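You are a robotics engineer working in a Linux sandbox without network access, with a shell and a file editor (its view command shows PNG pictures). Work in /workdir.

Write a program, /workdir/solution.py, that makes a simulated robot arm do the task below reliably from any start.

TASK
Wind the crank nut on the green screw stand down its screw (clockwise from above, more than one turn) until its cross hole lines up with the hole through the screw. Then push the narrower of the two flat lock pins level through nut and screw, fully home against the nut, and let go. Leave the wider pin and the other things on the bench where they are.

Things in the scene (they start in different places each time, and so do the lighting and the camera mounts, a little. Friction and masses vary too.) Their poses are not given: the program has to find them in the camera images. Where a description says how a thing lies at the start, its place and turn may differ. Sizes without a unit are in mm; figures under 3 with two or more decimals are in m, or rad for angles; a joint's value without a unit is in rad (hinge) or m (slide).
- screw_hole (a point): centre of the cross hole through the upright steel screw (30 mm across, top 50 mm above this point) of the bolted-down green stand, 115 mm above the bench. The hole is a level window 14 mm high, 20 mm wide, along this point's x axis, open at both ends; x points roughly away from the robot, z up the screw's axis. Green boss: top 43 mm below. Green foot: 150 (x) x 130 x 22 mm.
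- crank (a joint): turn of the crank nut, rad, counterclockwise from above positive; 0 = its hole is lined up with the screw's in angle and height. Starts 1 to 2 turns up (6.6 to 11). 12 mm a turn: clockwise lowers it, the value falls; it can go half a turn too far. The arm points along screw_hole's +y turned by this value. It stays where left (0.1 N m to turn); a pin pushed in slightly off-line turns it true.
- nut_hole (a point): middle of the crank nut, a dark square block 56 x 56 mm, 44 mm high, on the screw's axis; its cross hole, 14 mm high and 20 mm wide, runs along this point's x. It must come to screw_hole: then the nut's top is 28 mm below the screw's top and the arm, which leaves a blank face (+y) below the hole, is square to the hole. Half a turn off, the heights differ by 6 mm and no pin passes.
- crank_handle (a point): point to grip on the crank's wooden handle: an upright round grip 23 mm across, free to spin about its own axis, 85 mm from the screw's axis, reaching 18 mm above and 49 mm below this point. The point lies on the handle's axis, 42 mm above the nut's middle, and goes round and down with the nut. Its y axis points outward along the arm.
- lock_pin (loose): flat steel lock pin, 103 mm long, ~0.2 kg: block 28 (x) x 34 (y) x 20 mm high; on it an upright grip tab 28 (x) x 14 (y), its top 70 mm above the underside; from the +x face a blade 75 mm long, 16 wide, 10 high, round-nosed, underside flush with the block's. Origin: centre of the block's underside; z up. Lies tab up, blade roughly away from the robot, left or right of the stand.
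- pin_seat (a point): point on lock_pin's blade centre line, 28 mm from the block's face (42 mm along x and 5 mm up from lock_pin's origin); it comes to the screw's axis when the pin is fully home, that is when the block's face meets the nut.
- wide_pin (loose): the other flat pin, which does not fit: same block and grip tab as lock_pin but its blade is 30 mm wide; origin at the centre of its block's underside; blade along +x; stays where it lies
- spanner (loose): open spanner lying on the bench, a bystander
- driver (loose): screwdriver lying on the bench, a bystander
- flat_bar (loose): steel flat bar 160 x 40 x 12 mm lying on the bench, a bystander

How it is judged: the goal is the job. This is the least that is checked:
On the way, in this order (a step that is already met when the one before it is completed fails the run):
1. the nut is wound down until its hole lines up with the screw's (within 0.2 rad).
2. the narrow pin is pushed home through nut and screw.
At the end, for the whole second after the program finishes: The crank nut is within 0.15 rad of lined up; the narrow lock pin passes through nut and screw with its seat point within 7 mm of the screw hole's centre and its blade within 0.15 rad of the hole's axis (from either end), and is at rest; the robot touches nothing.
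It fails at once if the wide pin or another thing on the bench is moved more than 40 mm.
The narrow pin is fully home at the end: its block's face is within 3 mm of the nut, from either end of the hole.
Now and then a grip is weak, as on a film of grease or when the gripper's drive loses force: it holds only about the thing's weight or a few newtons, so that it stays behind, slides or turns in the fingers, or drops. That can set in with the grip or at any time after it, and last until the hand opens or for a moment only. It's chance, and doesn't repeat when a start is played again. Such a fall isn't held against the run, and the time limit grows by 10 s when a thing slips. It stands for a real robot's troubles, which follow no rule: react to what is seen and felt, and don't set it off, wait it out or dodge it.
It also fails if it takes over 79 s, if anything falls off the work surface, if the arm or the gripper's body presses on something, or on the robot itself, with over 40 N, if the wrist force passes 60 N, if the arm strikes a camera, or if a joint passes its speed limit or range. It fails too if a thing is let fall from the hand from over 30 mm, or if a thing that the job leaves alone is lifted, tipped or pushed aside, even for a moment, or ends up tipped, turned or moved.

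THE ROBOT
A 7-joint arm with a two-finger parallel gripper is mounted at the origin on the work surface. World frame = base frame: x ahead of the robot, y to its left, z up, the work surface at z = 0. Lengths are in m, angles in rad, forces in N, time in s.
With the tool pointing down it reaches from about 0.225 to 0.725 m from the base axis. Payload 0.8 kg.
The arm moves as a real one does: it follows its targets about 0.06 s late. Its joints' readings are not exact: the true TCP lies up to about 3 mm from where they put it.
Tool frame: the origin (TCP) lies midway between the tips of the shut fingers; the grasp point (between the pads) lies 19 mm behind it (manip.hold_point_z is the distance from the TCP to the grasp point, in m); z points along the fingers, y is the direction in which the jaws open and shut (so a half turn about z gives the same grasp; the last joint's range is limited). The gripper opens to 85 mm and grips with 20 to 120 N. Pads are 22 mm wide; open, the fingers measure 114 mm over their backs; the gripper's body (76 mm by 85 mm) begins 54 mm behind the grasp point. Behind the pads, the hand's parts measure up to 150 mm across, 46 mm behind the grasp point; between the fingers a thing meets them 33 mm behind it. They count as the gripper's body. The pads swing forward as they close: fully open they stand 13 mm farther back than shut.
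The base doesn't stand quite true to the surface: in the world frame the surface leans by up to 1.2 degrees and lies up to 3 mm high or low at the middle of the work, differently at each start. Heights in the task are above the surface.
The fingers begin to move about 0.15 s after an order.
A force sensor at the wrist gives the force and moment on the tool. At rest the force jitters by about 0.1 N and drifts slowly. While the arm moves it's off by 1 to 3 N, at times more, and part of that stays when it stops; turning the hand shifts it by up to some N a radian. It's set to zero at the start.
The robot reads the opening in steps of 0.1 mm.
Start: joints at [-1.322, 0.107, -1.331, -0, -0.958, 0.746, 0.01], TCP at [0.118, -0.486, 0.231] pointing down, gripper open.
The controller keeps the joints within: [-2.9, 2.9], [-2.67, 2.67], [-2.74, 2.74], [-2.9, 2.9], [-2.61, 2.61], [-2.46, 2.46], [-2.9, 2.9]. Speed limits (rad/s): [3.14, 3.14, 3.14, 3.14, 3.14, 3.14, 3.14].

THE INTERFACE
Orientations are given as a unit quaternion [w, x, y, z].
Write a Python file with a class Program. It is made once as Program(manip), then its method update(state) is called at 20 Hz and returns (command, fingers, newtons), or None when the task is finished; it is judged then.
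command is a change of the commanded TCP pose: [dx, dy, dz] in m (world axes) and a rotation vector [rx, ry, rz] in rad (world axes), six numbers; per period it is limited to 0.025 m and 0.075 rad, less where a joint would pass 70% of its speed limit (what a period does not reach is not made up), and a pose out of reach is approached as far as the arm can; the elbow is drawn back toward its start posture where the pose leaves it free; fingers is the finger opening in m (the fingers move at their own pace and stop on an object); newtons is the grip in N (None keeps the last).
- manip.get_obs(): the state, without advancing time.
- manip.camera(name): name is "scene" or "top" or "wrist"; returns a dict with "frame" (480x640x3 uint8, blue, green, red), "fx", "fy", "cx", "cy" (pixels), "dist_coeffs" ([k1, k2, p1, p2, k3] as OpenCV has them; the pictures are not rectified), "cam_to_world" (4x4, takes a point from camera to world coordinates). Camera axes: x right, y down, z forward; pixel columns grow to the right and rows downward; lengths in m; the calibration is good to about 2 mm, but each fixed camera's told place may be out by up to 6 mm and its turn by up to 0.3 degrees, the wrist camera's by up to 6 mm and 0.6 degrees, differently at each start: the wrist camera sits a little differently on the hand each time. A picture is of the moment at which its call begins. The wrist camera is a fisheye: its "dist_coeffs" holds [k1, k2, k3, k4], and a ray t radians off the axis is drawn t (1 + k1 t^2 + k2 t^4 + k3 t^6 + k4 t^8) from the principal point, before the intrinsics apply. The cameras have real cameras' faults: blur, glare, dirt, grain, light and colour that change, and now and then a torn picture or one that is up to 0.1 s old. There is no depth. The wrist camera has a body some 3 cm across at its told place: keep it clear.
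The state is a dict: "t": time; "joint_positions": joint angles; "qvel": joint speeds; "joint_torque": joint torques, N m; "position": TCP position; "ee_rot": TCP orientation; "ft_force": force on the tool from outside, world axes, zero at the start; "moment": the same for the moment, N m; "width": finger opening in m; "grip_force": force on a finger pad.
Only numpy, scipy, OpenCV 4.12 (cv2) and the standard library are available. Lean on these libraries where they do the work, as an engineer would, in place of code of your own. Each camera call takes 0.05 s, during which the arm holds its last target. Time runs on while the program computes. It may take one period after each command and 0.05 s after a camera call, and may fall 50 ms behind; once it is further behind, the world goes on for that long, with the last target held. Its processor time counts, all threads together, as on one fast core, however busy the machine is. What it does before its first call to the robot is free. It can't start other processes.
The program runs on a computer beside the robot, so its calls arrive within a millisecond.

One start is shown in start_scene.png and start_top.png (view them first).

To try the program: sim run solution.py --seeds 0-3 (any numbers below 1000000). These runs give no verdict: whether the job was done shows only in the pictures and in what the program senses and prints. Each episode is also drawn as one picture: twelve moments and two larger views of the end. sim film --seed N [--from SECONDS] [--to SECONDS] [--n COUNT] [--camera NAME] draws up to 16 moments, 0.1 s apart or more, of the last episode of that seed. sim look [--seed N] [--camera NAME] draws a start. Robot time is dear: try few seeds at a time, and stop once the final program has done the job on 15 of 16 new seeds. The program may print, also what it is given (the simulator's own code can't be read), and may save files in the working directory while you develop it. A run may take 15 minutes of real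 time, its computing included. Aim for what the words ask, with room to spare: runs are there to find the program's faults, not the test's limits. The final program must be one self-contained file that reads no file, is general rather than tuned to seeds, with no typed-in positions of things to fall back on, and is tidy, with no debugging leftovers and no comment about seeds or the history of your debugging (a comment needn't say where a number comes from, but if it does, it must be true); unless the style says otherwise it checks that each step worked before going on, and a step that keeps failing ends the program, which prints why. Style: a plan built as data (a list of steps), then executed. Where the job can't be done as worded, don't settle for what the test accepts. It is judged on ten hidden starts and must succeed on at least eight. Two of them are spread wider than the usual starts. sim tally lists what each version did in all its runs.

View /workdir/start_scene.png

View /workdir/start_top.png

```bash
cd /workdir; ls -la; sim --help; sim run --help; sim look --help; sim film --help; nproc; python3 -c "import cv2,scipy,numpy;print(cv2.__version__,scipy.__version__,numpy.__version__)"; pip list 2>/dev/null
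```

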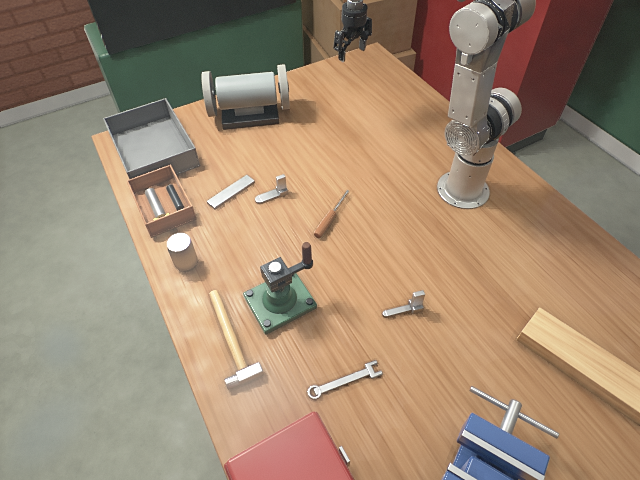

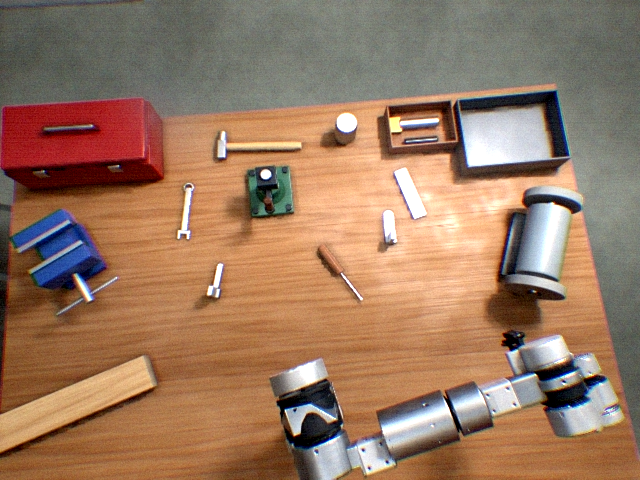

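```text
total 1004
drwxr-xr-x  3 agent agent   4096 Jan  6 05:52 .
drwxr-xr-x 23 root  root    4096 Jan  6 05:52 ..
drwxr-xr-x  2 agent agent   4096 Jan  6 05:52 pics
-rw-r--r--  1 agent agent 457019 Jan  1  1970 start_scene.png
-rw-r--r--  1 agent agent 556553 Jan  1  1970 start_top.png
usage: sim [-h] {run,look,film,tally} ...

positional arguments:
  {run,look,film,tally}

options:
  -h, --help            show this help message and exit
usage: sim run [-h] [--seeds SEEDS] [--film] program

positional arguments:
  program

options:
  -h, --help     show this help message and exit
  --seeds SEEDS
  --film
usage: sim look [-h] [--seed SEED] [--camera CAMERA]

options:
  -h, --help       show this help message and exit
  --seed SEED
  --camera CAMERA
usage: sim film [-h] [--seed SEED] [--from START] [--to STOP] [--n N]
                [--camera CAMERA]

options:
  -h, --help       show this help message and exit
  --seed SEED
  --from START
  --to STOP
  --n N
  --camera CAMERA
4
4.12.0 1.16.1 2.3.5
```

```bash
cd /workdir; cat > probe0.py <<'E'
import numpy as np, cv2, pickle, time, os
class Program:
    def __init__(s, manip):
        s.m=manip
    def update(s, st):
        print(st, s.m.hold_point_z, [a for a in dir(s.m) if not a.startswith('_')])
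        d={}
        for n in ('scene','top','wrist'):
            c=s.m.camera(n); d[n]=c
            print(n,{k:v for k,v in c.items() if k!='frame'})
        os.makedirs('data',exist_ok=True)
        k=len(os.listdir('data'))
        pickle.dump(d,open(f'data/p0_{k}.pkl','wb'))
        return None
E
sim run probe0.py --seeds 0-1; ls pics data; sim look --seed 2 --camera wrist; sim tally
```

```text
seed 0: ran (1.45 s)
  peaks (forces smoothed over 0.04 s; joint_speed as a share of its limit): {'wrist_N': 0.67, 'joint_speed': 0.01}
  printed:
    {'t': 0.0, 'joint_positions': array([-1.32191212e+00,  1.15594848e-01, -1.34221298e+00,  1.26042383e-03,
           -9.61039492e-01,  7.46165041e-01,  1.01055609e-02]), 'qvel': array([ 0.0014265 , -0.02060234,  0.01849133, -0.00036807,  0.00871571,
            0.00075274,  0.00023892]), 'joint_torque': array([-1.03685701e-01, -2.48644629e+01,  2.13915104e+01, -7.86474647e-01,
            1.79530697e+00,  6.96205866e-02,  7.83463059e-03]), 'position': array([ 0.11734003, -0.48011204,  0.2212337 ]), 'ee_rot': array([-0.00763695,  0.78628824, -0.61774858, -0.00889845]), 'ft_force': array([0., 0., 0.]), 'moment': array([-0.00388251, -0.00251135, -0.00583992]), 'grip_force': 0.0, 'width': 0.085428} 0.0187 ['IKError', 'camera', 'get_obs', 'hold_point_z']
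    scene {'fx': 489.59, 'fy': 489.59, 'cx': 316.41, 'cy': 217.19, 'dist_coeffs': array([0., 0., 0., 0., 0.]), 'cam_to_world': array([[-0.86948843,  0.37239173, -0.32452159,  0.91140251],
           [ 0.49379564,  0.67189716, -0.55201456,  0.6721002 ],
           [ 0.01247947, -0.64021762, -0.76809222,  1.11596471],
           [ 0.        ,  0.        ,  0.        ,  1.        ]])}
    top {'fx': 500.2, 'fy': 500.2, 'cx': 316.6, 'cy': 238.5, 'dist_coeffs': array([0.069, 0.   , 0.   , 0.   , 0.   ]), 'cam_to_world': array([[ 0.01973425, -0.97516372,  0.22060433,  0.18251475],
           [-0.99977853, -0.01763374,  0.01148703, -0.06685656],
           [-0.00731165, -0.22078216, -0.97529574,  1.48993039],
           [ 0.        ,  0.        ,  0.        ,  1.        ]])}
    wrist {'fx': 265.145, 'fy': 265.475, 'cx': 315.96, 'cy': 238.75, 'dist_coeffs': array([-1.84e-02, -1.22e-03, -1.33e-03,  4.00e-05]), 'cam_to_world': array([[-0.97175261, -0.22394748, -0.07446068,  0.11466311],
           [-0.23599745,  0.9201783 ,  0.31237333, -0.56179346],
           [-0.00143812,  0.32112213, -0.9470367 ,  0.3620503 ],
           [ 0.        ,  0.        ,  0.        ,  1.        ]])}
seed 1: ran (1.45 s)
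  peaks (forces smoothed over 0.04 s; joint_speed as a share of its limit): {'wrist_N': 0.07, 'joint_speed': 0.0}
  printed:
    {'t': 0.0, 'joint_positions': array([-1.32214514e+00,  1.06706353e-01, -1.33070902e+00,  1.17744733e-03,
           -9.61437844e-01,  7.46270945e-01,  1.00990373e-02]), 'qvel': array([ 0.00035342, -0.00030004,  0.00293835,  0.00345111,  0.00081663,
            0.00149918,  0.00085559]), 'joint_torque': array([ 3.97683254e-01, -2.77878879e+01,  2.44860900e+01, -6.93359746e-01,
            1.96078642e+00,  5.42267144e-02,  7.71406470e-03]), 'position': array([ 0.11826216, -0.48434874,  0.23094562]), 'ee_rot': array([-0.00153932,  0.78627155, -0.6178783 , -0.0010434 ]), 'ft_force': array([0., 0., 0.]), 'moment': array([ 0.00576289, -0.01318522,  0.00390098]), 'grip_force': 0.0, 'width': 0.085428} 0.0187 ['IKError', 'camera', 'get_obs', 'hold_point_z']
    scene {'fx': 489.59, 'fy': 489.59, 'cx': 316.41, 'cy': 217.19, 'dist_coeffs': array([0., 0., 0., 0., 0.]), 'cam_to_world': array([[-8.84822373e-01,  3.54051662e-01, -3.02880816e-01,
             9.13417228e-01],
           [ 4.65928377e-01,  6.71888823e-01, -5.75739660e-01,
             7.06435489e-01],
           [-3.39348681e-04, -6.50548100e-01, -7.59464979e-01,
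             1.09811220e+00],
           [ 0.00000000e+00,  0.00000000e+00,  0.00000000e+00,
             1.00000000e+00]])}
    top {'fx': 500.2, 'fy': 500.2, 'cx': 316.6, 'cy': 238.5, 'dist_coeffs': array([0.069, 0.   , 0.   , 0.   , 0.   ]), 'cam_to_world': array([[-8.77595064e-02, -9.73652603e-01,  2.10472987e-01,
             2.05723770e-01],
           [-9.96140810e-01,  8.54970549e-02, -1.98429060e-02,
            -2.79836695e-02],
           [ 1.32527652e-03, -2.11402136e-01, -9.77398271e-01,
             1.47404907e+00],
           [ 0.00000000e+00,  0.00000000e+00,  0.00000000e+00,
             1.00000000e+00]])}
    wrist {'fx': 265.145, 'fy': 265.475, 'cx': 315.96, 'cy': 238.75, 'dist_coeffs': array([-1.84e-02, -1.22e-03, -1.33e-03,  4.00e-05]), 'cam_to_world': array([[-0.97181885, -0.22520261, -0.06965569,  0.11484852],
           [-0.23572427,  0.9265459 ,  0.29316679, -0.56340858],
           [-0.00148274,  0.30132455, -0.95352049,  0.37373128],
           [ 0.        ,  0.        ,  0.        ,  1.        ]])}
2 run
data:
p0_0.pkl
p0_1.pkl

pics:
picture: /workdir/pics/look_1.png
version 1, probe0.py: 2 runs, on seeds 0-1; peak wrist force 1 N, highest fall 0 mm, largest shift of a thing to be left alone 0 mm
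The program as it stands hasn't run.
```

View /workdir/pics/look_1.png

```bash
cd /workdir; for s in 2 3 4 5 6 7; do sim look --seed $s --camera top;  sim look --seed $s --camera scene; done; python3 -c "
import cv2,numpy as np
t=[cv2.imread(f'pics/look_{i}.png') for i in range(2,14)]
print(t[0].shape)
cv2.imwrite('a.png',np.vstack([np.hstack(t[0:6:2]),np.hstack(t[6:12:2])]))
cv2.imwrite('b.png',np.vstack([np.hstack(t[1:6:2]),np.hstack(t[7:12:2])]))
"
```

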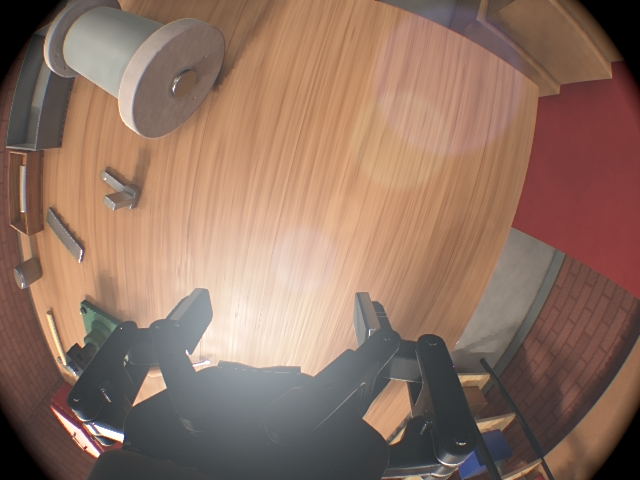

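```text
picture: /workdir/pics/look_2.png
picture: /workdir/pics/look_3.png
picture: /workdir/pics/look_4.png
picture: /workdir/pics/look_5.png
picture: /workdir/pics/look_6.png
picture: /workdir/pics/look_7.png
picture: /workdir/pics/look_8.png
picture: /workdir/pics/look_9.png
picture: /workdir/pics/look_10.png
picture: /workdir/pics/look_11.png
picture: /workdir/pics/look_12.png
picture: /workdir/pics/look_13.png
(480, 640, 3)
```

View /workdir/a.png

View /workdir/b.png

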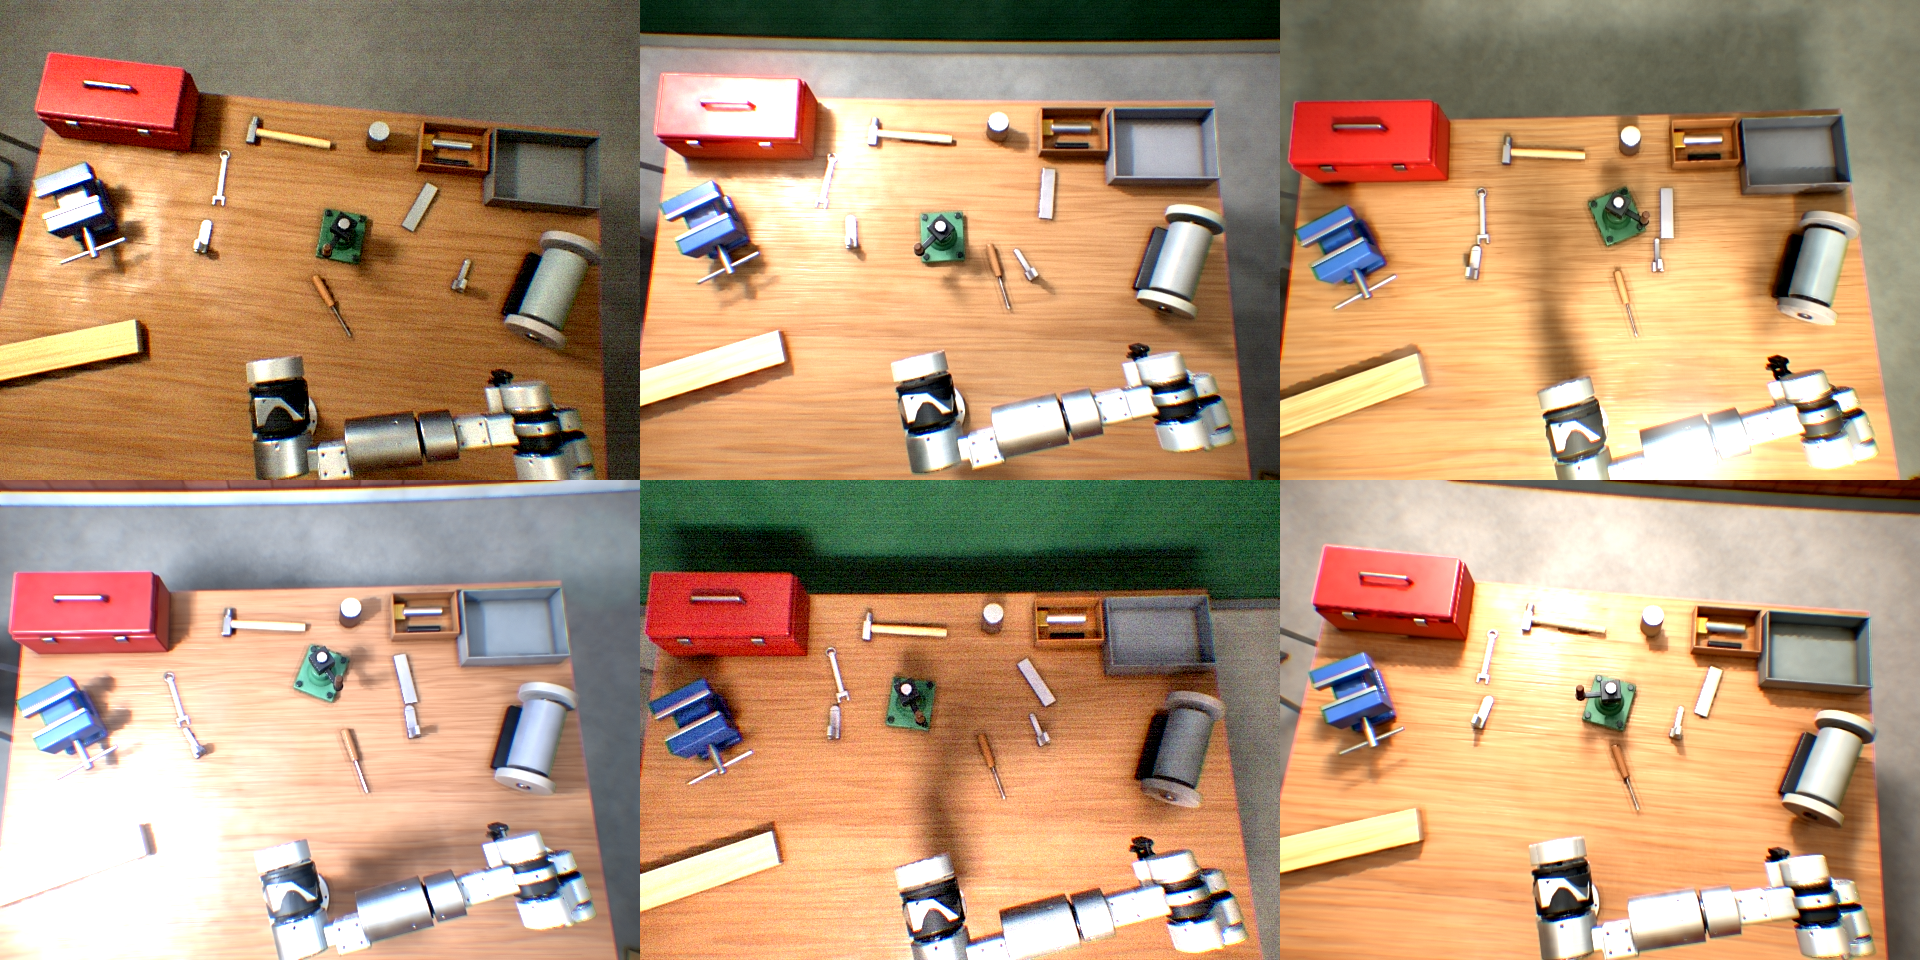

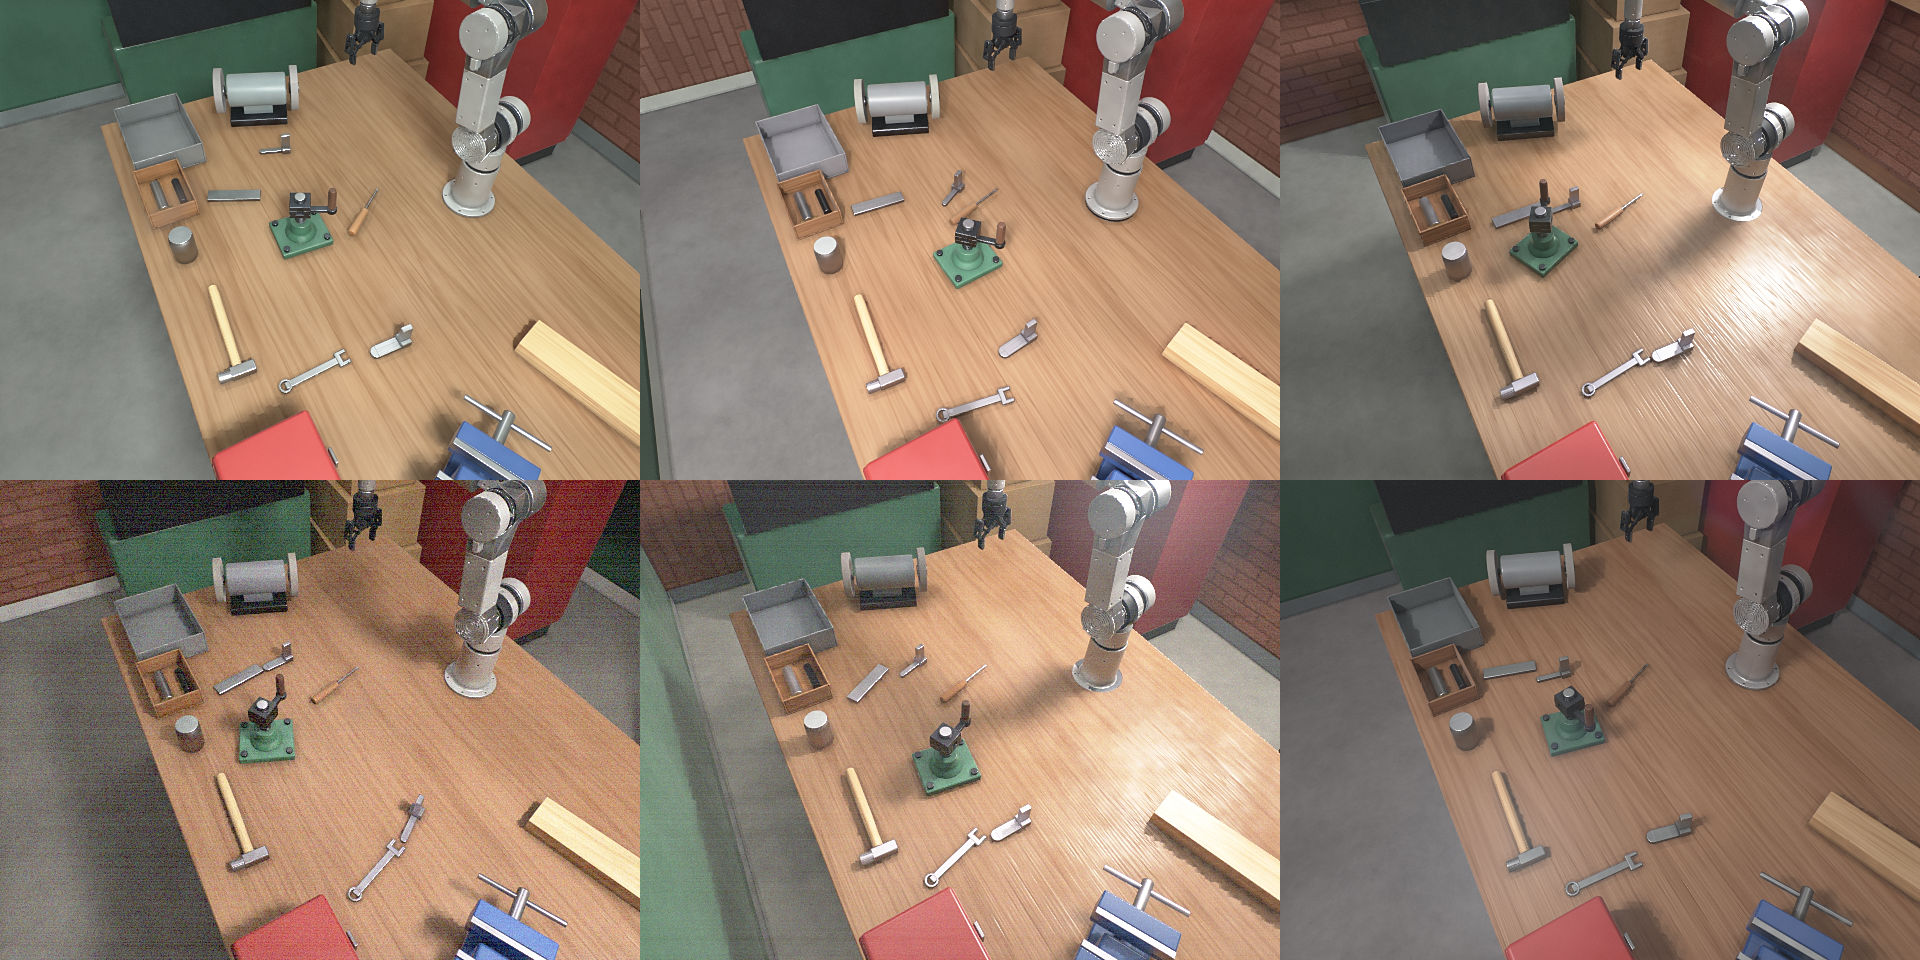

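```bash
cd /workdir; cat > probe1.py <<'E'
import numpy as np, cv2, pickle, time, os
from scipy.spatial.transform import Rotation as Rot
def quat(q): return Rot.from_quat([q[1],q[2],q[3],q[0]])
def down(yaw,pitch=0): return Rot.from_euler('z',yaw)*Rot.from_euler('y',pitch)*Rot.from_euler('x',np.pi)
def ortho(c,z,x0=.15,x1=.8,y0=-.55,y1=.55,res=.002):
    X,Y=np.meshgrid(np.arange(x0,x1,res),np.arange(y0,y1,res))
    T=np.linalg.inv(c['cam_to_world']); P=np.stack([X,Y,X*0+z],-1)@T[:3,:3].T+T[:3,3]
    x=P[...,0]/P[...,2];y=P[...,1]/P[...,2];k=1+c['dist_coeffs'][0]*(x*x+y*y)
    return cv2.remap(c['frame'],np.float32(x*k*c['fx']+c['cx']),np.float32(y*k*c['fy']+c['cy']),1),X,Y
class Program:
    def __init__(s, manip):
        s.m=manip; s.g=s.run(); s.log=[]; s.shots=[]
    def update(s, st):
        s.st=st
        c=next(s.g,None)
        s.log.append((st,c))
        if c is None: pickle.dump((s.shots,s.log),open(f'data/p1_{len([f for f in os.listdir("data") if f.startswith("p1")])}.pkl','wb'))
        return c
    def shot(s,n,tag):
        c=s.m.camera(n); c['name']=n;c['tag']=tag;c['st']=s.m.get_obs(); s.shots.append(c); return c
    def move(s,p,R,v=.35):
        p0,R0=s.p.copy(),s.R; d=np.array(p)-p0; r=(R*R0.inv()).as_rotvec()
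        n=int(max(np.linalg.norm(d)/v,np.linalg.norm(r)/1.1,.3)*1.57*20)+1
        for i in range(n):
            a=(np.cos(np.pi*i/n)-np.cos(np.pi*(i+1)/n))/2
            yield (np.r_[d*a,r*a],.085,None)
        s.p=np.array(p);s.R=R
        for i in range(6): yield (np.zeros(6),.085,None)
        print(np.round(s.st['t'],2),np.round((s.st['position']-s.p)*1e3,1),np.round((quat(s.st['ee_rot'])*R.inv()).as_rotvec(),4),np.round(s.st['joint_positions'],2),np.round(s.st['ft_force'],1))
    def run(s):
        s.p=s.st['position'].copy(); s.R=quat(s.st['ee_rot'])
        for n in ('top','scene','top','scene','wrist'): c=s.shot(n,'start')
        im,X,Y=ortho(s.shots[0],.03); im=cv2.GaussianBlur(im.astype(np.float32),(0,0),2)
        g=np.clip((im[...,1]-im[...,2])/(im.sum(-1)+30),0,.1)*(X<.72)*(abs(Y)<.3)
        g=cv2.blur(g,(70,70)); i=np.unravel_index(g.argmax(),g.shape); S=np.array([X[i],Y[i]]); print(S)
        yield from s.move([.36,-.29,.17],down(-.3)); s.shot('wrist','right')
        yield from s.move([*(S+[-.04,-.06]),.25],down(-.7)); s.shot('wrist','stand')
        yield from s.move([*(S+[-.04,.06]),.25],down(.7)); s.shot('wrist','stand')
        yield from s.move([*(S+[-.17,0]),.24],down(0,-.3)); s.shot('wrist','stand')
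        yield from s.move([.36,.27,.17],down(.3)); s.shot('wrist','left')
E
sim run probe1.py --seeds 2-5
```

```text
seed 2: ran (10.55 s)
  peaks (forces smoothed over 0.04 s; joint_speed as a share of its limit): {'wrist_N': 1.32, 'joint_speed': 0.41}
  printed:
    [ 0.524 -0.094]
    2.05 [-0.2 -2.   5.1] [-0.005  -0.0119  0.    ] [-0.67 -0.   -1.56  0.   -0.97  0.6  -0.37] [ 0.4 -0.1 -0. ]
    3.35 [ 0.2 -2.3  4.5] [-0.009  -0.009  -0.0004] [-0.3   0.12 -1.27 -0.01 -0.96  0.79  0.4 ] [ 0.8 -0.7  0.5]
    5.7 [ 0.1 -2.5  5.4] [ 0.0072 -0.0114 -0.0006] [-0.07  0.05 -1.33  0.01 -0.99  0.76 -0.77] [-0.2  0.1  0.4]
    7.15 [-0.5 -1.8  5.1] [-0.0011 -0.0129  0.    ] [-0.38 -0.64 -1.92  0.11 -1.14  0.42 -0.37] [0.1 0.4 0.3]
    9.2 [-0.2 -2.2  4.2] [ 0.0021 -0.0119 -0.    ] [ 0.66 -0.04 -1.6  -0.01 -0.98  0.59  0.36] [ 0.1  0.  -0.3]
seed 3: ran (10.4 s)
  peaks (forces smoothed over 0.04 s; joint_speed as a share of its limit): {'wrist_N': 1.28, 'joint_speed': 0.4}
  printed:
    [ 0.494 -0.012]
    2.05 [-0.4 -1.3  0.5] [-0.0021 -0.0029 -0.0001] [-0.67  0.01 -1.56  0.   -0.96  0.6  -0.37] [-0.1 -0.3 -0.6]
    3.55 [-0.2 -1.9  0.6] [-0.004  -0.0026 -0.0006] [-0.15 -0.02 -1.41 -0.   -1.02  0.73  0.55] [-0.3 -0.3 -0.2]
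    5.9 [-0.2 -1.8  0.3] [ 0.001  -0.0035 -0.0007] [ 0.11 -0.03 -1.42  0.   -1.02  0.73 -0.59] [-0.1 -0.3 -0.5]
    7.35 [-0.  -1.   1.3] [-0.0005 -0.0058  0.0002] [-0.04 -0.79 -2.    0.01 -1.22  0.41 -0.04] [-0.6 -0.2 -0.6]
    9.05 [-0.4 -2.1 -0.9] [-0.0022 -0.0022 -0.0007] [ 0.65 -0.03 -1.6  -0.   -0.97  0.59  0.35] [-0.3  0.2 -0.9]
seed 4: ran (10.8 s)
  peaks (forces smoothed over 0.04 s; joint_speed as a share of its limit): {'wrist_N': 1.2, 'joint_speed': 0.35}
  printed:
    [ 0.596 -0.116]
    2.05 [ 0.5 -5.   5.7] [-0.0053 -0.0132  0.0002] [-0.68  0.01 -1.55  0.   -0.96  0.61 -0.38] [0.8 0.  0.1]
    3.5 [ 0.9 -5.3  4.8] [-0.0096 -0.0089 -0.0001] [-0.3   0.36 -1.01 -0.01 -0.86  0.9   0.4 ] [ 1.2  0.1 -0. ]
    5.85 [ 1.  -5.6  6.3] [ 0.0082 -0.0129 -0.0002] [-0.11  0.28 -1.1   0.01 -0.89  0.86 -0.81] [ 1.2  0.3 -0.2]
    7.3 [ 0.4 -4.8  5.9] [-0.0009 -0.0143  0.0006] [-0.37 -0.39 -1.77  0.11 -1.02  0.45 -0.36] [1.8 0.1 0.3]
    9.45 [ 0.9 -5.4  5.1] [ 0.0025 -0.0137  0.0001] [ 0.65 -0.05 -1.61 -0.01 -0.98  0.59  0.35] [1.4 0.  0.5]
seed 5: ran (10.95 s)
  peaks (forces smoothed over 0.04 s; joint_speed as a share of its limit): {'wrist_N': 1.06, 'joint_speed': 0.35}
  printed:
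    [ 0.644 -0.076]
    2.05 [-0.2 -2.   5.1] [-0.005  -0.0119  0.0001] [-0.67 -0.   -1.56  0.   -0.97  0.6  -0.37] [ 0.  -0.6 -0. ]
    3.75 [ 0.2 -1.9  4.1] [-0.0087 -0.008   0.0002] [-0.21  0.47 -0.88 -0.01 -0.81  0.97  0.49] [ 0.  -0.8 -0.1]
    6.1 [ 0.1 -2.4  5.4] [ 0.0072 -0.0115 -0.0004] [-0.03  0.42 -0.94  0.01 -0.82  0.95 -0.73] [ 0.1 -1.   0.2]
    7.55 [-0.5 -1.7  5.2] [-0.001  -0.0129  0.0004] [-0.21 -0.28 -1.7   0.06 -0.96  0.46 -0.21] [-0.5 -0.5 -0.3]
    9.6 [ 0.2 -2.3  4.6] [ 0.0023 -0.013  -0.0002] [ 0.66 -0.05 -1.61 -0.01 -0.98  0.59  0.36] [ 0.3 -1.3  0.6]
seed 2 drawn, picture: /workdir/pics/film_6_2.png
seed 3 drawn, picture: /workdir/pics/film_6_3.png
seed 4 drawn, picture: /workdir/pics/film_6_4.png
seed 5 drawn, picture: /workdir/pics/film_6_5.png
4 run
```

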